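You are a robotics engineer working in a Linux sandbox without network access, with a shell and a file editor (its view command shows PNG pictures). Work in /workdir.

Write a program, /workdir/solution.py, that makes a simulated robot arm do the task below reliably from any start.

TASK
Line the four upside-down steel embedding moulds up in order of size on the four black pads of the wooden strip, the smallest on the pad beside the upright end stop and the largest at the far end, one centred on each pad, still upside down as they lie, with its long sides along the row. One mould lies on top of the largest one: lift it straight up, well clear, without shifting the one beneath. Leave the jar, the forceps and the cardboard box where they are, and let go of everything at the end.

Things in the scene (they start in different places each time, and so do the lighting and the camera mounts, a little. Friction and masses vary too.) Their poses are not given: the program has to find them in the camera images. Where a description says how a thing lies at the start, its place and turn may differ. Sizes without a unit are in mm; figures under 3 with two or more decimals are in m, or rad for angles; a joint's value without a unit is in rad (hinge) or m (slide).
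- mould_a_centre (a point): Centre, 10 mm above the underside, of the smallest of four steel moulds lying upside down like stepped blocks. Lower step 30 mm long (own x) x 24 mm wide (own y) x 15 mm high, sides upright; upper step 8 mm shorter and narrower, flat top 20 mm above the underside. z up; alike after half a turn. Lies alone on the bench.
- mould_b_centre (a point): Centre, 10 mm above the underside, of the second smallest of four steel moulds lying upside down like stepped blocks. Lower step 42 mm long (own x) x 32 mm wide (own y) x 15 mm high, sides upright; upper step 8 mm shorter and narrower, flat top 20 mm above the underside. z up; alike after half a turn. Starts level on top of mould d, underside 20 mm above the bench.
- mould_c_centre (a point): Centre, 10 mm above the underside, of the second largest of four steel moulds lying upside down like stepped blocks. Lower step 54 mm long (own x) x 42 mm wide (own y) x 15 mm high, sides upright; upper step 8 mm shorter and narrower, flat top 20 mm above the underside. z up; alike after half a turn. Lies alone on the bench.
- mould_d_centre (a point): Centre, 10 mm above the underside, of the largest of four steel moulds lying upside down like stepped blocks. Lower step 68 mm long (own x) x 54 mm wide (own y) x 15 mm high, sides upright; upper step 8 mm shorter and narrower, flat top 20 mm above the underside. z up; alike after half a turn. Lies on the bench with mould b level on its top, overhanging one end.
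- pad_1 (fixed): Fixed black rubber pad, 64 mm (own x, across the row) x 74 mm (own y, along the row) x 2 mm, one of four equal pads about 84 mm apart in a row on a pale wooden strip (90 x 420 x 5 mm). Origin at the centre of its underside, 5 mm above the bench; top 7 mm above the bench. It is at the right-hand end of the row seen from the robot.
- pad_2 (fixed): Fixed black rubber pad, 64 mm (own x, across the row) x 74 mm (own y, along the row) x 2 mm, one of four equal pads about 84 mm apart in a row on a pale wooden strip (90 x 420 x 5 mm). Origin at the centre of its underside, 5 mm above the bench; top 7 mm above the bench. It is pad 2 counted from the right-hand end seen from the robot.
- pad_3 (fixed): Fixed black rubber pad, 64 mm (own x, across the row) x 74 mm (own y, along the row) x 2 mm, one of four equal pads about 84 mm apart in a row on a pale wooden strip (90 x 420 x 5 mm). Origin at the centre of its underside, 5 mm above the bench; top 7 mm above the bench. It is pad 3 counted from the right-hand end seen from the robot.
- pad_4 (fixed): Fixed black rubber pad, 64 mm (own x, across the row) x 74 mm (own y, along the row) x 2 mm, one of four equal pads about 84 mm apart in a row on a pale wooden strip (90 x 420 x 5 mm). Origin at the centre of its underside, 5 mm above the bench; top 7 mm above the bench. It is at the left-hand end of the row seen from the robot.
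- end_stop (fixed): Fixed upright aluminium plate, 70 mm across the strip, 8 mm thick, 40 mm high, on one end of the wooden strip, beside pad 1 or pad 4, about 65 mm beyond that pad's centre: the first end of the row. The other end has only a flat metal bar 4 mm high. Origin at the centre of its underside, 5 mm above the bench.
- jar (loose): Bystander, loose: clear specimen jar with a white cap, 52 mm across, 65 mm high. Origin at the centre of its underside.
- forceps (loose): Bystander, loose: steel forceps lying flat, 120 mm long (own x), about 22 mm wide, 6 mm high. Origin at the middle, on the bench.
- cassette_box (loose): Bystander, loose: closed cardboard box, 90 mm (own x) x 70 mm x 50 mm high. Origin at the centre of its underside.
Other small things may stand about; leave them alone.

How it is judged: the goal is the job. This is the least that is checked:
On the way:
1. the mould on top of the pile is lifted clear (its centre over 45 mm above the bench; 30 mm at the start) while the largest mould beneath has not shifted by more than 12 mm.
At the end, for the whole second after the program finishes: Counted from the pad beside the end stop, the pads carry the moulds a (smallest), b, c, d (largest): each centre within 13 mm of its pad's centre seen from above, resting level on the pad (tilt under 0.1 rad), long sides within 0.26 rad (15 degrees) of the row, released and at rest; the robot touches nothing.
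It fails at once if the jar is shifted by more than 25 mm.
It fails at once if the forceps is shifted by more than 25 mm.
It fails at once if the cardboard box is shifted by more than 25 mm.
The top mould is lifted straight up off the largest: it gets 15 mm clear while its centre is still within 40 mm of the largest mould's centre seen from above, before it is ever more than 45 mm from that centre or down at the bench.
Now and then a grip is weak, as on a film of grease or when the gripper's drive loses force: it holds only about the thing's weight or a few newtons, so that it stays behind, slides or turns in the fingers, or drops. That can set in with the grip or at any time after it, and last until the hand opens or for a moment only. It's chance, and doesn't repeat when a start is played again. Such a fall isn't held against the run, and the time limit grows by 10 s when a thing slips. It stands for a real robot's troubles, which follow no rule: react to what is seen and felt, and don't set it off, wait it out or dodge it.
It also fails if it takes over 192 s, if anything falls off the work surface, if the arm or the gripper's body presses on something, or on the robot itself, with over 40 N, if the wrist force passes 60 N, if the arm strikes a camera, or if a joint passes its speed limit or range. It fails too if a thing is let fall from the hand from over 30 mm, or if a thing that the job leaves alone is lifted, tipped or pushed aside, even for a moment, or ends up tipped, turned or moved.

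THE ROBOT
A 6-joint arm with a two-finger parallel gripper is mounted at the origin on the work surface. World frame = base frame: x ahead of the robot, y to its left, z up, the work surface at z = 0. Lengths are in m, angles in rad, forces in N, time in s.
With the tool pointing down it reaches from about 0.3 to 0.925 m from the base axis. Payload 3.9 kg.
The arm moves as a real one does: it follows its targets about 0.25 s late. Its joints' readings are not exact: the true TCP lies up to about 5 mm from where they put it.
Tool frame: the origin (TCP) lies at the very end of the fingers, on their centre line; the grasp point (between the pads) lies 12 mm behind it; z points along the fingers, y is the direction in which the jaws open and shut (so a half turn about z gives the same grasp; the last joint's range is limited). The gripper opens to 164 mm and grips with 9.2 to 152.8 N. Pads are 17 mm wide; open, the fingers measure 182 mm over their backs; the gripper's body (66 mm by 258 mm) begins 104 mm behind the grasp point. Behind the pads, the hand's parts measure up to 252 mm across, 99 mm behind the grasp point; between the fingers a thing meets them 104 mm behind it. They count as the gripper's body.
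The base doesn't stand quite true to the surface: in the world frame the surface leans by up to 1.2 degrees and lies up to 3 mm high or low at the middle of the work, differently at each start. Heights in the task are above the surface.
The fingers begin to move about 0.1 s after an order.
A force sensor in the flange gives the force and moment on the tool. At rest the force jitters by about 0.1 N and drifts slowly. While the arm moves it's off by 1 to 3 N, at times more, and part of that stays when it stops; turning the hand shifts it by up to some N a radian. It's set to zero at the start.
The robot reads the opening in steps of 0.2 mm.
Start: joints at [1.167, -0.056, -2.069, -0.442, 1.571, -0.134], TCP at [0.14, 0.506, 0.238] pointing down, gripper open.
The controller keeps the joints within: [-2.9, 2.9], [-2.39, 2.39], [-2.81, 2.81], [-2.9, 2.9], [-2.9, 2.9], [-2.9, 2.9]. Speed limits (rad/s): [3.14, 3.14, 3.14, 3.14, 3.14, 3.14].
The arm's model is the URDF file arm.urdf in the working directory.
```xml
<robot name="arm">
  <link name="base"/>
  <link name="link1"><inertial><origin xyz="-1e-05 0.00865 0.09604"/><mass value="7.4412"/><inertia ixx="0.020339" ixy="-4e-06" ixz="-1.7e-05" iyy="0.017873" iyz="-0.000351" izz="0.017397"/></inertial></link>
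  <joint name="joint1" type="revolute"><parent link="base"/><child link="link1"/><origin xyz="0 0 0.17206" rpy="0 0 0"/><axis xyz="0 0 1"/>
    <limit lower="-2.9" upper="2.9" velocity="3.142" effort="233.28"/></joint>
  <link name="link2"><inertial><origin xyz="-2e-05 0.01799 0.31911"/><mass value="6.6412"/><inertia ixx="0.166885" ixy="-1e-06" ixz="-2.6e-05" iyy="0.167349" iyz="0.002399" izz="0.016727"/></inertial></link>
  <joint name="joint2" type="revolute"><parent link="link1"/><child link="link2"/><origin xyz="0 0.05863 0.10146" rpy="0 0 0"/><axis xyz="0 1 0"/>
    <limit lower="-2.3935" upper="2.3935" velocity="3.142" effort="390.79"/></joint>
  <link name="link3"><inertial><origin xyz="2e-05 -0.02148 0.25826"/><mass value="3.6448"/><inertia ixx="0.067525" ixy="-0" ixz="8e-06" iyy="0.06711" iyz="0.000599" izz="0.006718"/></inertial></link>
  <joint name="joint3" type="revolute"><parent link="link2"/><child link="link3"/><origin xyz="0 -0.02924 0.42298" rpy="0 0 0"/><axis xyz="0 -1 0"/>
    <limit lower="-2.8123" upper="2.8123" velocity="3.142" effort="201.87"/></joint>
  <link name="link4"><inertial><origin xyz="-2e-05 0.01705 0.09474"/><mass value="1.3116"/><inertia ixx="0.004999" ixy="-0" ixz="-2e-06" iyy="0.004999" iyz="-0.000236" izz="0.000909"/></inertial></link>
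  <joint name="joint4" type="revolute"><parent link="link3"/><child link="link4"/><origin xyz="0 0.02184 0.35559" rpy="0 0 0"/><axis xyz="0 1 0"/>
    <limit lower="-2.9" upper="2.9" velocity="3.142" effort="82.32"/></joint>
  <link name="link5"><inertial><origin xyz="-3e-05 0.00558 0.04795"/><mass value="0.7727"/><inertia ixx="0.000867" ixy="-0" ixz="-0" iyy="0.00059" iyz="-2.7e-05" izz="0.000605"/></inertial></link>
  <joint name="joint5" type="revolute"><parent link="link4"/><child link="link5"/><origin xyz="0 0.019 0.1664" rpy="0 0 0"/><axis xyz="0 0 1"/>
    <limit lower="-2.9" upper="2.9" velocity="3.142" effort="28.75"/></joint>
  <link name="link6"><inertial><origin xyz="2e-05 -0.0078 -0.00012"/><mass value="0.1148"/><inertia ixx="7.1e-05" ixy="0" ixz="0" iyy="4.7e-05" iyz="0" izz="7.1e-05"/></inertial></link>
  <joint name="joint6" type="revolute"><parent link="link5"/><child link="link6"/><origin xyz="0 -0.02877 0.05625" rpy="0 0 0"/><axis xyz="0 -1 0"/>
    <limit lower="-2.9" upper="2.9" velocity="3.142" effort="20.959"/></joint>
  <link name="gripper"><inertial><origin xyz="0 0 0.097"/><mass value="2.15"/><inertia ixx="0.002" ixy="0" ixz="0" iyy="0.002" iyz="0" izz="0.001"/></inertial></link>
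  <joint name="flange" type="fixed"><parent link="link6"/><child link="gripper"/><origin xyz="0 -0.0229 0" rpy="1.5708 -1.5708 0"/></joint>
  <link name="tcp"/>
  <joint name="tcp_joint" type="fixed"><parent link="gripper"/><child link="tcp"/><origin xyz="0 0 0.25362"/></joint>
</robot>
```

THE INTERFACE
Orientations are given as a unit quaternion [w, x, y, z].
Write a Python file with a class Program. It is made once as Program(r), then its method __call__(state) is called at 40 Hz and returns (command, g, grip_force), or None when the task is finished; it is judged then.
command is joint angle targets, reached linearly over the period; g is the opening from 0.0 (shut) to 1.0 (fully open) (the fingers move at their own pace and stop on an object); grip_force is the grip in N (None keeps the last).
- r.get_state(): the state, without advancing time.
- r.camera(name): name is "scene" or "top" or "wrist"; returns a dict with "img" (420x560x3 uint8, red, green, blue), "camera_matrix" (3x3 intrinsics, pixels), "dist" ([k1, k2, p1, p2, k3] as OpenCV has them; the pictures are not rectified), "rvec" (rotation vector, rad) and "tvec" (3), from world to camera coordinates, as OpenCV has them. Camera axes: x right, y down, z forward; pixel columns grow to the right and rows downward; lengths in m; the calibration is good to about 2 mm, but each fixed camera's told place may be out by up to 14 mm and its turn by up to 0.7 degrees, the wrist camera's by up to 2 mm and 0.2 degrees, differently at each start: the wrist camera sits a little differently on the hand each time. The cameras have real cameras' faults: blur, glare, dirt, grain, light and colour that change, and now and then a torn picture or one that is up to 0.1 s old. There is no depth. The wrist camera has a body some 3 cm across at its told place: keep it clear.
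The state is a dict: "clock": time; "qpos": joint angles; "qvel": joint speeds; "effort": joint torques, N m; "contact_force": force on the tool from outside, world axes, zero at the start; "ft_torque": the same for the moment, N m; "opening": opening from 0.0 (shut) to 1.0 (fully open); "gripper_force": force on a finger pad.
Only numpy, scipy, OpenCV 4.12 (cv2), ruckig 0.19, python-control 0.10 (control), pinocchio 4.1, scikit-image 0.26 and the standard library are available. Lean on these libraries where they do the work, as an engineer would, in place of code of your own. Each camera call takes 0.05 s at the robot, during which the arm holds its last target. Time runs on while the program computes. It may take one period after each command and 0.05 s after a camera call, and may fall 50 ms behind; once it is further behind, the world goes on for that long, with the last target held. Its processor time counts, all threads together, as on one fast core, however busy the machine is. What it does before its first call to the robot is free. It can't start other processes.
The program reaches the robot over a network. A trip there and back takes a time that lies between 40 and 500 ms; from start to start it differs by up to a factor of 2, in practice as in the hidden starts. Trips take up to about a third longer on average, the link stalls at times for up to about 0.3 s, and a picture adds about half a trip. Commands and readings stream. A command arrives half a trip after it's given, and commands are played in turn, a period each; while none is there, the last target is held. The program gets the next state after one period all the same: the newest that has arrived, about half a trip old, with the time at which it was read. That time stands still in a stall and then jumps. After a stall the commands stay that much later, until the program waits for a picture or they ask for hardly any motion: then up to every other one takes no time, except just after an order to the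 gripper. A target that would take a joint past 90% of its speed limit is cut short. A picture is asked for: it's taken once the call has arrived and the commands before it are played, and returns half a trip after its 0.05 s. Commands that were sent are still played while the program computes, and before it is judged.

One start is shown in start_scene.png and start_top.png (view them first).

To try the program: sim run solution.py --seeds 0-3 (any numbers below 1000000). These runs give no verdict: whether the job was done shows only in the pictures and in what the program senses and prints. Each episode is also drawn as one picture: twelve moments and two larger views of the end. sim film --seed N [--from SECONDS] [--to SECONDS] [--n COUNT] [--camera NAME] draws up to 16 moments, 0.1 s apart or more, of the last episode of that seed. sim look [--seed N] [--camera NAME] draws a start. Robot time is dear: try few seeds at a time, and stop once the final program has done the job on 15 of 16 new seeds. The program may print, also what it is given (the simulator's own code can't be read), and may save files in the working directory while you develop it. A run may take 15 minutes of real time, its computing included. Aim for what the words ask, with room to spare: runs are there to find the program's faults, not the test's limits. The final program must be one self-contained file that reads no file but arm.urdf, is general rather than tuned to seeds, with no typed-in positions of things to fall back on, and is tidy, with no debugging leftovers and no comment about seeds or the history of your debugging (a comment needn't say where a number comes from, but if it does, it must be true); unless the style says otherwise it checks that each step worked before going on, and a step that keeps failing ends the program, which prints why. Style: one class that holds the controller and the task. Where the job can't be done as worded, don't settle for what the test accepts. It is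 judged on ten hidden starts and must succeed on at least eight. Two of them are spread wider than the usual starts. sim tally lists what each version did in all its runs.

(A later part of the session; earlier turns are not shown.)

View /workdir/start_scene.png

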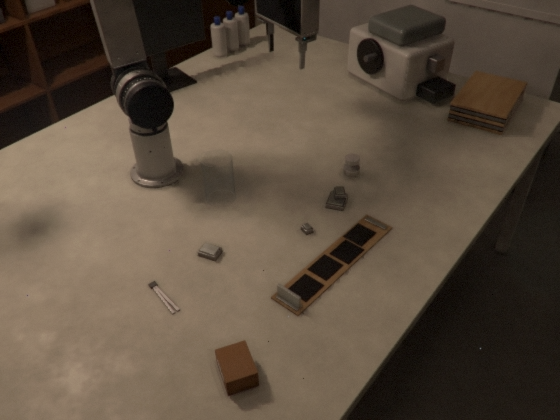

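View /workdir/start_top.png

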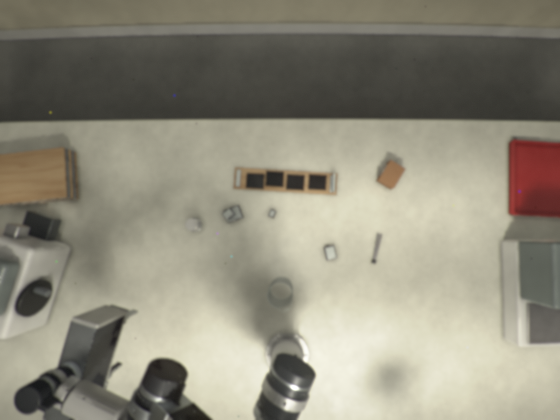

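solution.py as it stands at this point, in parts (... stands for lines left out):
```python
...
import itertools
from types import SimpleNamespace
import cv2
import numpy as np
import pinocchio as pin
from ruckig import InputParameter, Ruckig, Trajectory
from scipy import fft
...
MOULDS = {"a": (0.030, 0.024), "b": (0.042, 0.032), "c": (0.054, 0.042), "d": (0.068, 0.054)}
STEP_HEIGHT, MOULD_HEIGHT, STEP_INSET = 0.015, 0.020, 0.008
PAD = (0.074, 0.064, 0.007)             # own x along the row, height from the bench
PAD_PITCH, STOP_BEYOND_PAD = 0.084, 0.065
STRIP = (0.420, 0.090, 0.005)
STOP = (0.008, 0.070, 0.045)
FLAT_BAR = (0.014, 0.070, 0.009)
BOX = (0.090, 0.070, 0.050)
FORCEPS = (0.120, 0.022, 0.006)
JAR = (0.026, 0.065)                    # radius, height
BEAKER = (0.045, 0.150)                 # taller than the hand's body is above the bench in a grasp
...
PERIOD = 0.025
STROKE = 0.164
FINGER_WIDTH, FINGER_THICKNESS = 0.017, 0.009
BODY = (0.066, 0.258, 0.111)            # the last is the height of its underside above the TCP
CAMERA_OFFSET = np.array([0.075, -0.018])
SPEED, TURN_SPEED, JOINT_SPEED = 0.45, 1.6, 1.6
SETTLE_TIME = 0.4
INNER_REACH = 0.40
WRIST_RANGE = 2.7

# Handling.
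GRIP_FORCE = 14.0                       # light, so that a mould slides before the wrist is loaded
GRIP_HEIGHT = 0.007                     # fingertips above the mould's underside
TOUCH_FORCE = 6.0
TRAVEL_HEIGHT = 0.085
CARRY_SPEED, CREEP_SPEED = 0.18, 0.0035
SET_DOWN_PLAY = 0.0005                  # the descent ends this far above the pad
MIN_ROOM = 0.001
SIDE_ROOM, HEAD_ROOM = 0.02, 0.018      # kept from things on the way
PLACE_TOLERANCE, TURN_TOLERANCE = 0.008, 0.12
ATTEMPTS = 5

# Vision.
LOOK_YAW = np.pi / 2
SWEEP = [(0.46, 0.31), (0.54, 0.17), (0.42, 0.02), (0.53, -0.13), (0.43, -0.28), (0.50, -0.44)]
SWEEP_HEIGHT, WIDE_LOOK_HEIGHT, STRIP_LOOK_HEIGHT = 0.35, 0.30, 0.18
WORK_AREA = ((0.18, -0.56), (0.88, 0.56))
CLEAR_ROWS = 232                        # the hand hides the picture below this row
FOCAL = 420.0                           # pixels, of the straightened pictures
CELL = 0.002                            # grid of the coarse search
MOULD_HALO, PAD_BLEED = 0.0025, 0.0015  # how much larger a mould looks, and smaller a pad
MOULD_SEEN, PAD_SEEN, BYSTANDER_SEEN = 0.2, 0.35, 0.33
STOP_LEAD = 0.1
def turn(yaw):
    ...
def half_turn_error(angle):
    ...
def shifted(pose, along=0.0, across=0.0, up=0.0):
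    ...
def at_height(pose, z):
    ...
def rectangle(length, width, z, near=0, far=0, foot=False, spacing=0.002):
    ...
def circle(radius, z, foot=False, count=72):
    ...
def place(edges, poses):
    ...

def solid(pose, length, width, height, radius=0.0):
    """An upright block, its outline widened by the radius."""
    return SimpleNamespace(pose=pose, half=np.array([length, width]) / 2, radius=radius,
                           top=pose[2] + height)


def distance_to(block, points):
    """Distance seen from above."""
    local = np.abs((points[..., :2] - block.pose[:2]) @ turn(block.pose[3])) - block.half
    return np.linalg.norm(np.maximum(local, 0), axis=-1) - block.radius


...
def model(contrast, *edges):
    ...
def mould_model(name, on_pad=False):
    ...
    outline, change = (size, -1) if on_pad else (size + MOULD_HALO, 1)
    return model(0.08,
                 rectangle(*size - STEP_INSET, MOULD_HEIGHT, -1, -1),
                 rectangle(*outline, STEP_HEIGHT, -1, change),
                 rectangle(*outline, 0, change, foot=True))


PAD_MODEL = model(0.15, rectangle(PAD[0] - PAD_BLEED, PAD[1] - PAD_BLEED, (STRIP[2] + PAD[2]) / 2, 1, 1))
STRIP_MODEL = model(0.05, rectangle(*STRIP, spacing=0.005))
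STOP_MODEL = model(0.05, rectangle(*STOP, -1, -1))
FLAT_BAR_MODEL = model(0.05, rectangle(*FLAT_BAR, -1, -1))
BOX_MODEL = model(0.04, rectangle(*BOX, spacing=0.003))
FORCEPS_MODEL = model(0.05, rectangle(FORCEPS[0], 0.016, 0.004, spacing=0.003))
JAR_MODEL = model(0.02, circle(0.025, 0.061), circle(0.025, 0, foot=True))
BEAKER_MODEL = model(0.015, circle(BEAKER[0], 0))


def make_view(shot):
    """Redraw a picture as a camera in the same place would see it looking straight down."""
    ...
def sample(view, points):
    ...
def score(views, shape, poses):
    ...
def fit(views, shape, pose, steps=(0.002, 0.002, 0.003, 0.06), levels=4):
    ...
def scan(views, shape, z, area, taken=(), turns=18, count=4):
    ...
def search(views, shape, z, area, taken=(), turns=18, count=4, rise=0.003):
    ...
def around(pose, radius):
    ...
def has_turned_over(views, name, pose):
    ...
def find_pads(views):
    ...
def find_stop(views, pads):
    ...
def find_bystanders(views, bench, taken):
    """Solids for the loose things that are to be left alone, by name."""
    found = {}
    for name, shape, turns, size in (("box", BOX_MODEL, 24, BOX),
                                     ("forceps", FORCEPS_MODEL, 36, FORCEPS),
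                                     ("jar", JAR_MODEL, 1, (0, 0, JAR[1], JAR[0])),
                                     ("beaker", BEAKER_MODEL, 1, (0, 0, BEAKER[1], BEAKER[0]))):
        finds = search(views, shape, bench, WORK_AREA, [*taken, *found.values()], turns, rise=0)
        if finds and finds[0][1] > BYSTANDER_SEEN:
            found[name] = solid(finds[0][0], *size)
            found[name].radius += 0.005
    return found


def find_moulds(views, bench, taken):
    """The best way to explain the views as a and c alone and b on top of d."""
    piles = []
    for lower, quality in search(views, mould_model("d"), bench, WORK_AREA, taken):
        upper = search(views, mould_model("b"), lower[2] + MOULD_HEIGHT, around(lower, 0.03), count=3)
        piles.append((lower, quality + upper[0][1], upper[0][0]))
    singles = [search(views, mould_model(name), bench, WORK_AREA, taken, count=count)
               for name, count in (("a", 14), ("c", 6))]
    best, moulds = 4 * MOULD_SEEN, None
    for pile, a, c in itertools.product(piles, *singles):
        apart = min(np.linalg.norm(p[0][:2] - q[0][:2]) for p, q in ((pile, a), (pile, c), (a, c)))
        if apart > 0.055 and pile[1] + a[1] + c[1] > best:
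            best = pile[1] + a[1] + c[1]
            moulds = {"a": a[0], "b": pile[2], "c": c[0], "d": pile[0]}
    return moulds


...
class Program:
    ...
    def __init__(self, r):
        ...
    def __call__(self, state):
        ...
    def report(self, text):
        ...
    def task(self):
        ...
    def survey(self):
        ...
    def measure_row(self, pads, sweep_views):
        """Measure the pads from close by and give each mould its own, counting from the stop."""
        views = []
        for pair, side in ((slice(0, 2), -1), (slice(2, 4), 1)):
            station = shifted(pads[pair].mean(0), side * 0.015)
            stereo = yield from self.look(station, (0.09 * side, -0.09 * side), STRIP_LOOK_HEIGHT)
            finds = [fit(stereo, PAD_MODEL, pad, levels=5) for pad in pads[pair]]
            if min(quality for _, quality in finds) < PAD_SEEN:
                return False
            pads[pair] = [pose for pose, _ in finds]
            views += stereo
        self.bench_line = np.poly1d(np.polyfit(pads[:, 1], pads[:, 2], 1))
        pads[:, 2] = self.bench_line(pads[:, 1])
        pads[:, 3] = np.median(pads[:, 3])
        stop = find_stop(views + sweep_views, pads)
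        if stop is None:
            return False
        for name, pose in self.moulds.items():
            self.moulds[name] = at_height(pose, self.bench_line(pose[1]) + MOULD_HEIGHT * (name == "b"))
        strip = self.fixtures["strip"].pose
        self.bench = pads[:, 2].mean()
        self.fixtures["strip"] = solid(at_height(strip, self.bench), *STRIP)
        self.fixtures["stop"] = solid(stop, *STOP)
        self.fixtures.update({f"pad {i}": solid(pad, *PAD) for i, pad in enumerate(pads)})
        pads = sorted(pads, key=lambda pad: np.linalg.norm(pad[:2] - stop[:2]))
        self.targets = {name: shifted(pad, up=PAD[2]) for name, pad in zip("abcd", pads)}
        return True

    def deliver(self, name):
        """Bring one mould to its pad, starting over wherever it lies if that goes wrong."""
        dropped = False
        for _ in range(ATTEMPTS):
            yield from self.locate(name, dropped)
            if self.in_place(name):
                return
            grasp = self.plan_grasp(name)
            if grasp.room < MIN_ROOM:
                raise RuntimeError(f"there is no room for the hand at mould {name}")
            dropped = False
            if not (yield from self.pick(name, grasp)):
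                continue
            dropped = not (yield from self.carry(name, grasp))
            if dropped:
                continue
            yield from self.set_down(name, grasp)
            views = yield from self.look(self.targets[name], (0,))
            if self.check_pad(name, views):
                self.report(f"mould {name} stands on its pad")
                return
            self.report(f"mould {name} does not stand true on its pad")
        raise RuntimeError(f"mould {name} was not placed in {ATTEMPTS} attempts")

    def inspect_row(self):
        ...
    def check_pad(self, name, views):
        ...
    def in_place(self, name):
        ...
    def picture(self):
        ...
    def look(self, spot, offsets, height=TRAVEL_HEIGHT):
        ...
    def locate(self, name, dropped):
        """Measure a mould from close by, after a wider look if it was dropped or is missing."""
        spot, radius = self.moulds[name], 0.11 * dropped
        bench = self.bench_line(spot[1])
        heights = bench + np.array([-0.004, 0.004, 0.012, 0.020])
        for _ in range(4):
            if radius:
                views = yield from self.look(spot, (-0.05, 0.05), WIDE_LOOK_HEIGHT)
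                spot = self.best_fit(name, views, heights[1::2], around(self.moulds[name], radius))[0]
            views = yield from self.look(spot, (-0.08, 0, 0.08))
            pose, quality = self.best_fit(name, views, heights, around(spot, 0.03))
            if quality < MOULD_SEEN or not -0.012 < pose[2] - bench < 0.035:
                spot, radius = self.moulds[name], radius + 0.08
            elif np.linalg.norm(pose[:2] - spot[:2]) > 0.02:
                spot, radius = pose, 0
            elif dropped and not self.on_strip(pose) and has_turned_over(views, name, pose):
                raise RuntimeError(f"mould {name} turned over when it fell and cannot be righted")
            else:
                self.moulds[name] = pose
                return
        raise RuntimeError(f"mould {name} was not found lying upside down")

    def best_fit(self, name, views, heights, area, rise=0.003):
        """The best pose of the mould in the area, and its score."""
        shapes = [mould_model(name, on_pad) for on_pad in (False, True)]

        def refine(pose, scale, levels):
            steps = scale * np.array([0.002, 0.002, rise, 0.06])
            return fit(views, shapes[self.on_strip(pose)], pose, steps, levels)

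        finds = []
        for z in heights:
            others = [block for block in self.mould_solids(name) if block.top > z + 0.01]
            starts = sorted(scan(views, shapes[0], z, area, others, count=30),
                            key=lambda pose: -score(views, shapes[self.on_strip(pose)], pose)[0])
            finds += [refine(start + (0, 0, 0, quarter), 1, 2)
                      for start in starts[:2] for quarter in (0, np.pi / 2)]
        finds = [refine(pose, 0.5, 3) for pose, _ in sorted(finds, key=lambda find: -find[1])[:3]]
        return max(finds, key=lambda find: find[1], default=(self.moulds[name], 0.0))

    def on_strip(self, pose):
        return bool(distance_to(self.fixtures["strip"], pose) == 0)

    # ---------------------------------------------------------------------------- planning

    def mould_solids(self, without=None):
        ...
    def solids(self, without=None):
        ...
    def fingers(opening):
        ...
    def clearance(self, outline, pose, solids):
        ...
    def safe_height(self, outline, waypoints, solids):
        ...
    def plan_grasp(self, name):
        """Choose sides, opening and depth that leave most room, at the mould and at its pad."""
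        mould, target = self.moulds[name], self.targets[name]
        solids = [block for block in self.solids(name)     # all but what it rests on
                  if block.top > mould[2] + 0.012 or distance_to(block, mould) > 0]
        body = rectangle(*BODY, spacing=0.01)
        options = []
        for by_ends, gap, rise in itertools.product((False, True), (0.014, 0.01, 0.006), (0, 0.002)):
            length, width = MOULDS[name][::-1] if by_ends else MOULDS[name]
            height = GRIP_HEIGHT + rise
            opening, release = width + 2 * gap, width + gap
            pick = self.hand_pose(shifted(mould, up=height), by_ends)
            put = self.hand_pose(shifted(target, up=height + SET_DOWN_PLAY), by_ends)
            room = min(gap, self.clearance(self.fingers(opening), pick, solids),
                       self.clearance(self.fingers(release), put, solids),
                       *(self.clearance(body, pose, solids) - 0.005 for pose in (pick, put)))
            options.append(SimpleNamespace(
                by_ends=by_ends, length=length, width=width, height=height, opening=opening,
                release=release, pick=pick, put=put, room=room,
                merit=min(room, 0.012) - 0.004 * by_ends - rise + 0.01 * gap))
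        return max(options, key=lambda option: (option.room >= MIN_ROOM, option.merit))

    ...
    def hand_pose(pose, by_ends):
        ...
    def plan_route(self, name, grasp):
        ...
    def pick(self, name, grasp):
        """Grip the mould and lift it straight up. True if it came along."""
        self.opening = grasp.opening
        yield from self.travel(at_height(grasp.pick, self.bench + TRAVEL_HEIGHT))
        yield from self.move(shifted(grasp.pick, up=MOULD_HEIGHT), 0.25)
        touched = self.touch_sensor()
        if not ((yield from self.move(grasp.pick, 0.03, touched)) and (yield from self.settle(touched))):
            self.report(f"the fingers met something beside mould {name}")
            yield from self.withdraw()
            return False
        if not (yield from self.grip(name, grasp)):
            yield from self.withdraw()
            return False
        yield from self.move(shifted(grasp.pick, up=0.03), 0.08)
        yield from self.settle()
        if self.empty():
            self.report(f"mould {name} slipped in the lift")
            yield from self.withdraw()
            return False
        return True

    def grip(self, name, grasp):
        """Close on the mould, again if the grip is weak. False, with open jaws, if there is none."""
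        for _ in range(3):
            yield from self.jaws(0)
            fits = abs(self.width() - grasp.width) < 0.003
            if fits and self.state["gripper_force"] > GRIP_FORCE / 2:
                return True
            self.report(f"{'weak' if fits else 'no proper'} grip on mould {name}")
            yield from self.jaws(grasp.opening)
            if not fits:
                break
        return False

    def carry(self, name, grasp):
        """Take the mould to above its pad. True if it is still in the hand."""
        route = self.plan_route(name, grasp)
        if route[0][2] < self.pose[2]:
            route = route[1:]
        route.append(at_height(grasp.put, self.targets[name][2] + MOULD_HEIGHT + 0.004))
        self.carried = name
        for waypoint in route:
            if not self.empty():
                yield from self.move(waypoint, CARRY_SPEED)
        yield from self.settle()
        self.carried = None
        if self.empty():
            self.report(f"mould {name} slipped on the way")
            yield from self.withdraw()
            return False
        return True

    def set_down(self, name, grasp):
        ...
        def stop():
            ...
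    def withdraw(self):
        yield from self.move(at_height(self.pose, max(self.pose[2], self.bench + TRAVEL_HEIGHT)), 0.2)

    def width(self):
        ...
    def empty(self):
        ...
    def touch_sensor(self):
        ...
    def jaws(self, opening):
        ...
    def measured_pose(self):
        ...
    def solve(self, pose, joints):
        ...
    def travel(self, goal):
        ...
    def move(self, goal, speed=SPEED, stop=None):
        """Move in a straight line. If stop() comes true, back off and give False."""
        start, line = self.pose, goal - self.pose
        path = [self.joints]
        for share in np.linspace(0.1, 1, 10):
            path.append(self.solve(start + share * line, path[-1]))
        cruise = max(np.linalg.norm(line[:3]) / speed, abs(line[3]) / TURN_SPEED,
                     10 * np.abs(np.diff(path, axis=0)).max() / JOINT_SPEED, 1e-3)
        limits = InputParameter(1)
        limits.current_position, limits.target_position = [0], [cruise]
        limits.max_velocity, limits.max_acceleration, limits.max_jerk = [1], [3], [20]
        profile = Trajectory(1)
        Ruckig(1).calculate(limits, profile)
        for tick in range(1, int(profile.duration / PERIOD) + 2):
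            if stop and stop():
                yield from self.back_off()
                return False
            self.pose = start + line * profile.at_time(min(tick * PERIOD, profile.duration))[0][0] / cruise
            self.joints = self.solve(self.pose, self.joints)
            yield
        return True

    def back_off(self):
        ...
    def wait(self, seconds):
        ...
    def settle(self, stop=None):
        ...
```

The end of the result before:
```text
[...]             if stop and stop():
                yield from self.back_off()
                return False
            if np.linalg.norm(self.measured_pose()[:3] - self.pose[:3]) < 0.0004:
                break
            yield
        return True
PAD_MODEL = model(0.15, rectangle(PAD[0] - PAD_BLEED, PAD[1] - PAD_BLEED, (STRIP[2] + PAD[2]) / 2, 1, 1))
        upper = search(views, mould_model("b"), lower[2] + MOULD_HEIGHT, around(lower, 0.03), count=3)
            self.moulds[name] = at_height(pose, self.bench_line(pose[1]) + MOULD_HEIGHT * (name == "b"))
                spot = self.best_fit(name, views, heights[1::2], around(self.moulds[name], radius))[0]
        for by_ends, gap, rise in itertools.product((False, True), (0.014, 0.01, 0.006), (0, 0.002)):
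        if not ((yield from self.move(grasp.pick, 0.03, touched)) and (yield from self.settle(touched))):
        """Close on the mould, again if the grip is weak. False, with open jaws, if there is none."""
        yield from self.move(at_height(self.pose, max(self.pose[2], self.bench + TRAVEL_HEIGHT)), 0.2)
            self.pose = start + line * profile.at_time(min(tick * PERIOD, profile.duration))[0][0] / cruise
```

```bash
cd /workdir; f=$(ls -t data/r_* | head -3); python - $f <<'E'
import sys,pickle; sys.path.insert(0,'.')
from solution import *
np.set_printoptions(precision=1,suppress=True,linewidth=190);S=np.array([1e3,1e3,1e3,57.3])
for fn in sys.argv[1:]:
    P,_,F,T=pickle.load(open(fn,'rb'))
    if T['a'][0]>.6: continue
    print(fn)
    im=[p['img'][:270,:,::-1] for p in P[4:6]+[P[i] for i in F[3][1][:1]+F[4][1][:1]+F[7][1]+F[8][1]]]
    cv2.imwrite('pics/m.png',np.vstack([np.hstack(im[i:i+3]) for i in range(0,9,3)]))
    V=[make_view(p) for p in P[:6]];pads=find_pads(V);b=pads[:,2].mean();strip=fit(V, STRIP_MODEL, pads.mean(0), (0.004, 0.004, 0, 0.01))[0]
    tk=[solid(strip,*STRIP)];M=find_moulds(V,b,tk);tk+=[solid(p,*MOULDS[n],.02) for n,p in M.items()]
    B=find_bystanders(V,b,tk);print({k:v.pose*S for k,v in B.items()});tk+=[B['box']]
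    print([(p*S,round(q,2)) for p,q in search(V,FORCEPS_MODEL,b,WORK_AREA,tk,36,rise=0,count=10)])
E
```

View /workdir/pics/m.png

```text
data/r_519609.pkl
{'box': array([ 685. , -408. ,   -1.9,   16.7]), 'jar': array([551. , 356. ,  -1.9,   0. ]), 'beaker': array([253. ,  22. ,  -1.9,   0. ])}
[(array([ 634. , -190. ,   -1.9,   96.6]), np.float64(0.3)), (array([ 630. , -163. ,   -1.9,   98.3]), np.float64(0.28)), (array([ 632. , -178. ,   -1.9,   98.3]), np.float64(0.28)), (array([614. , -50. ,  -1.9,  98.3]), np.float64(0.28)), (array([616. , -65. ,  -1.9,  98.3]), np.float64(0.27)), (array([ 626. , -136. ,   -1.9,   98.3]), np.float64(0.27)), (array([ 628. , -148. ,   -1.9,   98.3]), np.float64(0.27)), (array([620. , -92. ,  -1.9,  98.3]), np.float64(0.27)), (array([ 622. , -109. ,   -1.9,   98.3]), np.float64(0.26)), (array([ 624. , -121. ,   -1.9,   98.3]), np.float64(0.26))]
```

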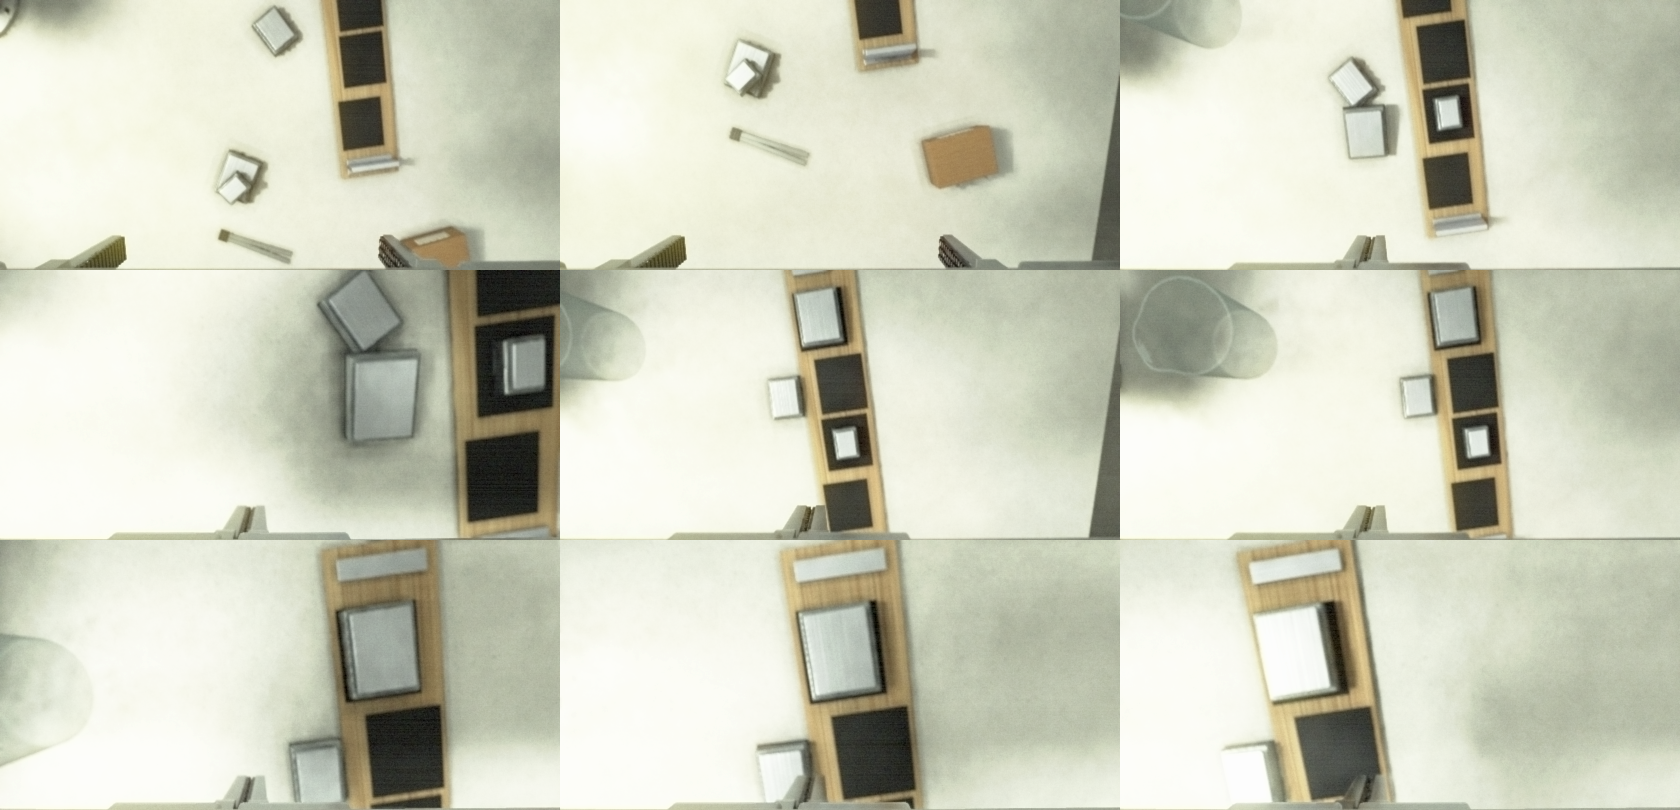

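```bash
cd /workdir; python - <<'E'
s=open('solution.py').read()
def rep(a,b):
    global s
    assert s.count(a)==1,a
    s=s.replace(a,b)
def span(a,b,new):
    global s
    i=s.index(a);j=s.index(b,i);s=s[:i]+new+s[j:]
span("        finds = []\n        for z in heights","    def on_strip",'''        def in_the_way(z):
            return [block for block in self.mould_solids(name) if block.top > z + 0.01]

        def possible(finds):
            return [(pose, quality) for pose, quality in sorted(finds, key=lambda find: -find[1])
                    if all(distance_to(block, pose) > 0.008 for block in in_the_way(pose[2]))]

        finds = []
        for z in heights:
            starts = sorted(scan(views, shapes[0], z, area, in_the_way(z), count=30),
                            key=lambda pose: -score(views, shapes[self.on_strip(pose)], pose)[0])
            finds += [refine(start + (0, 0, 0, quarter), 1, 2)
                      for start in starts[:2] for quarter in (0, np.pi / 2)]
        finds = possible(refine(pose, 0.5, 3) for pose, _ in possible(finds)[:3])
        return finds[0] if finds else (self.moulds[name], 0.0)

''')
rep("""        finds = search(views, shape, bench, WORK_AREA, [*taken, *found.values()], turns, rise=0)
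""","""        others = [widened(block, 0.012) for block in (*taken, *found.values())]
        finds = search(views, shape, bench, WORK_AREA, others, turns, rise=0)
""")
rep("""            found[name] = solid(finds[0][0], *size)
            found[name].radius += 0.005
""","""            found[name] = widened(solid(finds[0][0], *size), 0.005)
""")
rep("def distance_to(","""def widened(block, margin):
    return SimpleNamespace(**{**vars(block), "radius": block.radius + margin})


def distance_to(""")
rep("FORCEPS_MODEL = model(0.05,","FORCEPS_MODEL = model(0.035,")
rep("PAD_MODEL = model(0.15, rectangle(PAD[0] - PAD_BLEED, PAD[1] - PAD_BLEED, (STRIP[2] + PAD[2]) / 2, 1, 1))",
"PAD_MODEL = model(0.15, rectangle(PAD[0] - PAD_BLEED, PAD[1] - PAD_BLEED,\n                                  (STRIP[2] + PAD[2]) / 2, 1, 1))")
rep("""        upper = search(views, mould_model("b"), lower[2] + MOULD_HEIGHT, around(lower, 0.03), count=3)""",
"""        upper = search(views, mould_model("b"), lower[2] + MOULD_HEIGHT, around(lower, 0.03))""")
rep("""            self.moulds[name] = at_height(pose, self.bench_line(pose[1]) + MOULD_HEIGHT * (name == "b"))""",
"""            pose[2] = self.bench_line(pose[1]) + (MOULD_HEIGHT if name == "b" else 0)""")
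rep("""                spot = self.best_fit(name, views, heights[1::2], around(self.moulds[name], radius))[0]""",
"""                spot = self.best_fit(name, views, heights[1::2], around(spot, radius))[0]""")
rep("""        for by_ends, gap, rise in itertools.product((False, True), (0.014, 0.01, 0.006), (0, 0.002)):""",
"""        for by_ends, gap, rise in itertools.product((False, True), FINGER_GAPS, (0, 0.002)):""")
rep("MIN_ROOM = 0.001\n","FINGER_GAPS = (0.014, 0.010, 0.006)     # choice of gaps between open finger and mould\nMIN_ROOM = 0.001\n")
rep("""        if not ((yield from self.move(grasp.pick, 0.03, touched)) and (yield from self.settle(touched))):""",
"""        free = yield from self.move(grasp.pick, 0.03, touched)
        if not (free and (yield from self.settle(touched))):""")
rep('"""Close on the mould, again if the grip is weak. False, with open jaws, if there is none."""','"""Close on the mould, again if the grip is weak. If that fails, open and give False."""')
rep("""        yield from self.move(at_height(self.pose, max(self.pose[2], self.bench + TRAVEL_HEIGHT)), 0.2)""",
"""        height = max(self.pose[2], self.bench + TRAVEL_HEIGHT)
        yield from self.move(at_height(self.pose, height), 0.2)""")
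rep("""            self.pose = start + line * profile.at_time(min(tick * PERIOD, profile.duration))[0][0] / cruise""",
"""            progress = profile.at_time(min(tick * PERIOD, profile.duration))[0][0] / cruise
            self.pose = start + progress * line""")
rep("""        yield from self.move(shifted(grasp.pick, up=0.03), 0.08)""","""        yield from self.move(shifted(grasp.pick, up=LIFT), 0.08)""")
rep("TOUCH_FORCE = 6.0\n","LIFT = 0.030\nTOUCH_FORCE = 6.0\n")
rep("""        if route[0][2] < self.pose[2]:
""","""        if route[0][2] < self.pose[2]:      # high enough already
""")
open('solution.py','w').write(s)
E
awk 'length>100' solution.py
cat > dev/t12.py <<'E'
import sys,pickle,glob; sys.path.insert(0,'.')
from solution import *
import solution as so
cv2.setNumThreads(1)
np.set_printoptions(precision=0,suppress=True,linewidth=190);S=np.array([1e3,1e3,1e3,57.3])
P,_,F,T=pickle.load(open('data/r_519609.pkl','rb'));s=Program.__new__(Program)
s.fixtures={'strip':solid(np.mean(list(T.values()),0),*STRIP)};s.moulds={'b':T['b'],'d':T['d'],'c':F[6][2]}
n,idx,p,q,h,a,rise=F[7];r=s.best_fit(n,[make_view(P[i]) for i in idx],h,a,rise);print(r[0]*S,r[1])
_s=so.search;out=[]
def srch(*a,**k):
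    r=_s(*a,**k)
    if a[3] is WORK_AREA and k.get('rise')==0: out.append('%s %.2f'%(r[0][0][:2]*1e3,r[0][1]))
    return r
so.search=srch
for fn in sorted(glob.glob('data/r_*')):
    P,_,F,T=pickle.load(open(fn,'rb'));V=[make_view(p) for p in P[:6]];pads=find_pads(V);b=pads[:,2].mean();strip=fit(V, STRIP_MODEL, pads.mean(0), (0.004, 0.004, 0, 0.01))[0]
    tk=[solid(strip,*STRIP)];M=find_moulds(V,b,tk);tk+=[solid(p,*MOULDS[n],.02) for n,p in M.items()];out.clear()
    find_bystanders(V,b,tk);first={}
    for f in F: first.setdefault(f[0],f[2])
    print(fn[7:13],*out,'| mould err',np.array([np.linalg.norm(M[n][:2]-first[n][:2]) for n in first])*1e3)
E
python dev/t12.py
```

```text
[488. -46.   0.  97.] 0.4044202317289046
000.pk [ 592. -430.] 0.55 [ 444. -315.] 0.48 [551. 349.] 0.47 [254.  23.] 0.62 | mould err [2. 3. 1. 0.]
029509 [ 662. -421.] 0.61 [ 475. -361.] 0.55 [499. 368.] 0.57 [254.  22.] 0.59 | mould err [1. 1. 0. 1.]
069303 [ 681. -374.] 0.66 [ 456. -327.] 0.54 [578. 346.] 0.38 [ 602. -460.] 0.20 | mould err [1. 1. 0. 1.]
201108 [ 678. -420.] 0.42 [ 400. -338.] 0.54 [444. 300.] 0.37 [259.  22.] 0.64 | mould err [2. 1. 1. 2.]
289643 [ 653. -353.] 0.65 [ 412. -357.] 0.52 [528. 361.] 0.44 [253.  23.] 0.57 | mould err [1. 0. 1. 1.]
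422710 [ 645. -424.] 0.46 [ 425. -389.] 0.52 [534. 386.] 0.45 [253.  25.] 0.55 | mould err [1. 1. 2. 1.]
458145 [ 619. -437.] 0.51 [ 418. -364.] 0.52 [478. 345.] 0.50 [255.  24.] 0.64 | mould err [1. 2. 1. 1.]
502397 [ 576. -438.] 0.54 [ 464. -348.] 0.50 [471. 383.] 0.47 [252.  22.] 0.60 | mould err [1. 1. 1. 2.]
507957 [ 641. -434.] 0.38 [ 423. -350.] 0.47 [521. 421.] 0.48 [252.  23.] 0.57 | mould err [1. 0. 1. 1.]
510104 [ 610. -360.] 0.49 [ 409. -336.] 0.54 [524. 361.] 0.44 [255.  23.] 0.63 | mould err [0. 0. 2. 1.]
519609 [ 685. -408.] 0.36 [ 412. -389.] 0.44 [551. 356.] 0.44 [253.  22.] 0.56 | mould err [2. 1. 2.]
591128 [ 613. -418.] 0.66 [ 445. -332.] 0.52 [518. 342.] 0.48 [256.  24.] 0.61 | mould err [2. 1. 1. 2.]
606737 [ 632. -406.] 0.47 [ 384. -399.] 0.45 [481. 420.] 0.59 [252.  26.] 0.58 | mould err [2. 2. 1. 1.]
670950 [ 660. -396.] 0.60 [ 384. -396.] 0.49 [570. 327.] 0.41 [ 761. -427.] 0.15 | mould err [2. 1. 2. 2.]
842487 [ 611. -407.] 0.56 [ 372. -317.] 0.51 [432. 385.] 0.45 [253.  22.] 0.49 | mould err [0. 1. 1. 1.]
997786 [ 660. -367.] 0.46 [ 411. -316.] 0.47 [516. 398.] 0.51 [260.  25.] 0.62 | mould err [1. 1. 1. 2.]
```

```bash
cd /workdir; python - <<'E'
s=open('solution.py').read()
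def rep(a,b):
    global s
    assert s.count(a)==1,a
    s=s.replace(a,b)
rep("""            dropped = False
            if not (yield from self.pick(name, grasp)):
                continue
            dropped = not (yield from self.carry(name, grasp))
""","""            lifted = yield from self.pick(name, grasp)
            dropped = not (lifted and (yield from self.carry(name, grasp)))
""")
rep("BOX_MODEL = model(0.04,","BOX_MODEL = model(0.03,")
open('solution.py','w').write(s)
E
cat > dev/ends.py <<'E'
import sys,glob,cv2,numpy as np,os
im=[]
for s in sys.argv[1:]:
    I=cv2.imread(max(glob.glob(f'pics/film_*_{s}.png'),key=os.path.getmtime))
    z=lambda J:cv2.resize(J,(420,380),interpolation=cv2.INTER_CUBIC)
    r=np.hstack([z(I[60:215,60:240]),z(I[510:665,960:1140]),cv2.resize(I[675:975,:600],(600,300))[:, :].repeat(1,0).__array__()[np.linspace(0,299,380).astype(int)],z(I[790:1000,780:1060])])
    cv2.putText(r,s,(5,25),0,.9,(0,255,0),2);im.append(r)
cv2.imwrite('pics/m.png',np.vstack(im))
E
sim run solution.py --seeds 101-104 | grep -v 'stands on its pad$'; python dev/ends.py 101 102 103 104
```

View /workdir/pics/m.png

```text
seed 101: ran (120.74 s, 3.7 s of it while the program computed)
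  peaks (forces smoothed over 0.04 s; joint_speed as a share of its limit): {'wrist_N': 2.5, 'joint_speed': 0.47}
  printed:
    118.7 s: all four moulds stand on their pads
seed 102: ran (121.58 s, 3.07 s of it while the program computed)
  peaks (forces smoothed over 0.04 s; joint_speed as a share of its limit): {'wrist_N': 2.5, 'joint_speed': 0.5}
  printed:
    119.5 s: all four moulds stand on their pads
seed 103: ran (134.67 s, 3.55 s of it while the program computed)
  peaks (forces smoothed over 0.04 s; joint_speed as a share of its limit): {'wrist_N': 29.64, 'joint_speed': 0.5}
  printed:
     60.9 s: weak grip on mould d
    132.2 s: all four moulds stand on their pads
seed 104: ran (133.02 s, 4.43 s of it while the program computed)
  peaks (forces smoothed over 0.04 s; joint_speed as a share of its limit): {'wrist_N': 2.66, 'joint_speed': 0.51}
  printed:
    130.6 s: all four moulds stand on their pads
seed 101 drawn, picture: /workdir/pics/film_29_101.png
seed 102 drawn, picture: /workdir/pics/film_29_102.png
seed 103 drawn, picture: /workdir/pics/film_29_103.png
seed 104 drawn, picture: /workdir/pics/film_29_104.png
4 run
```

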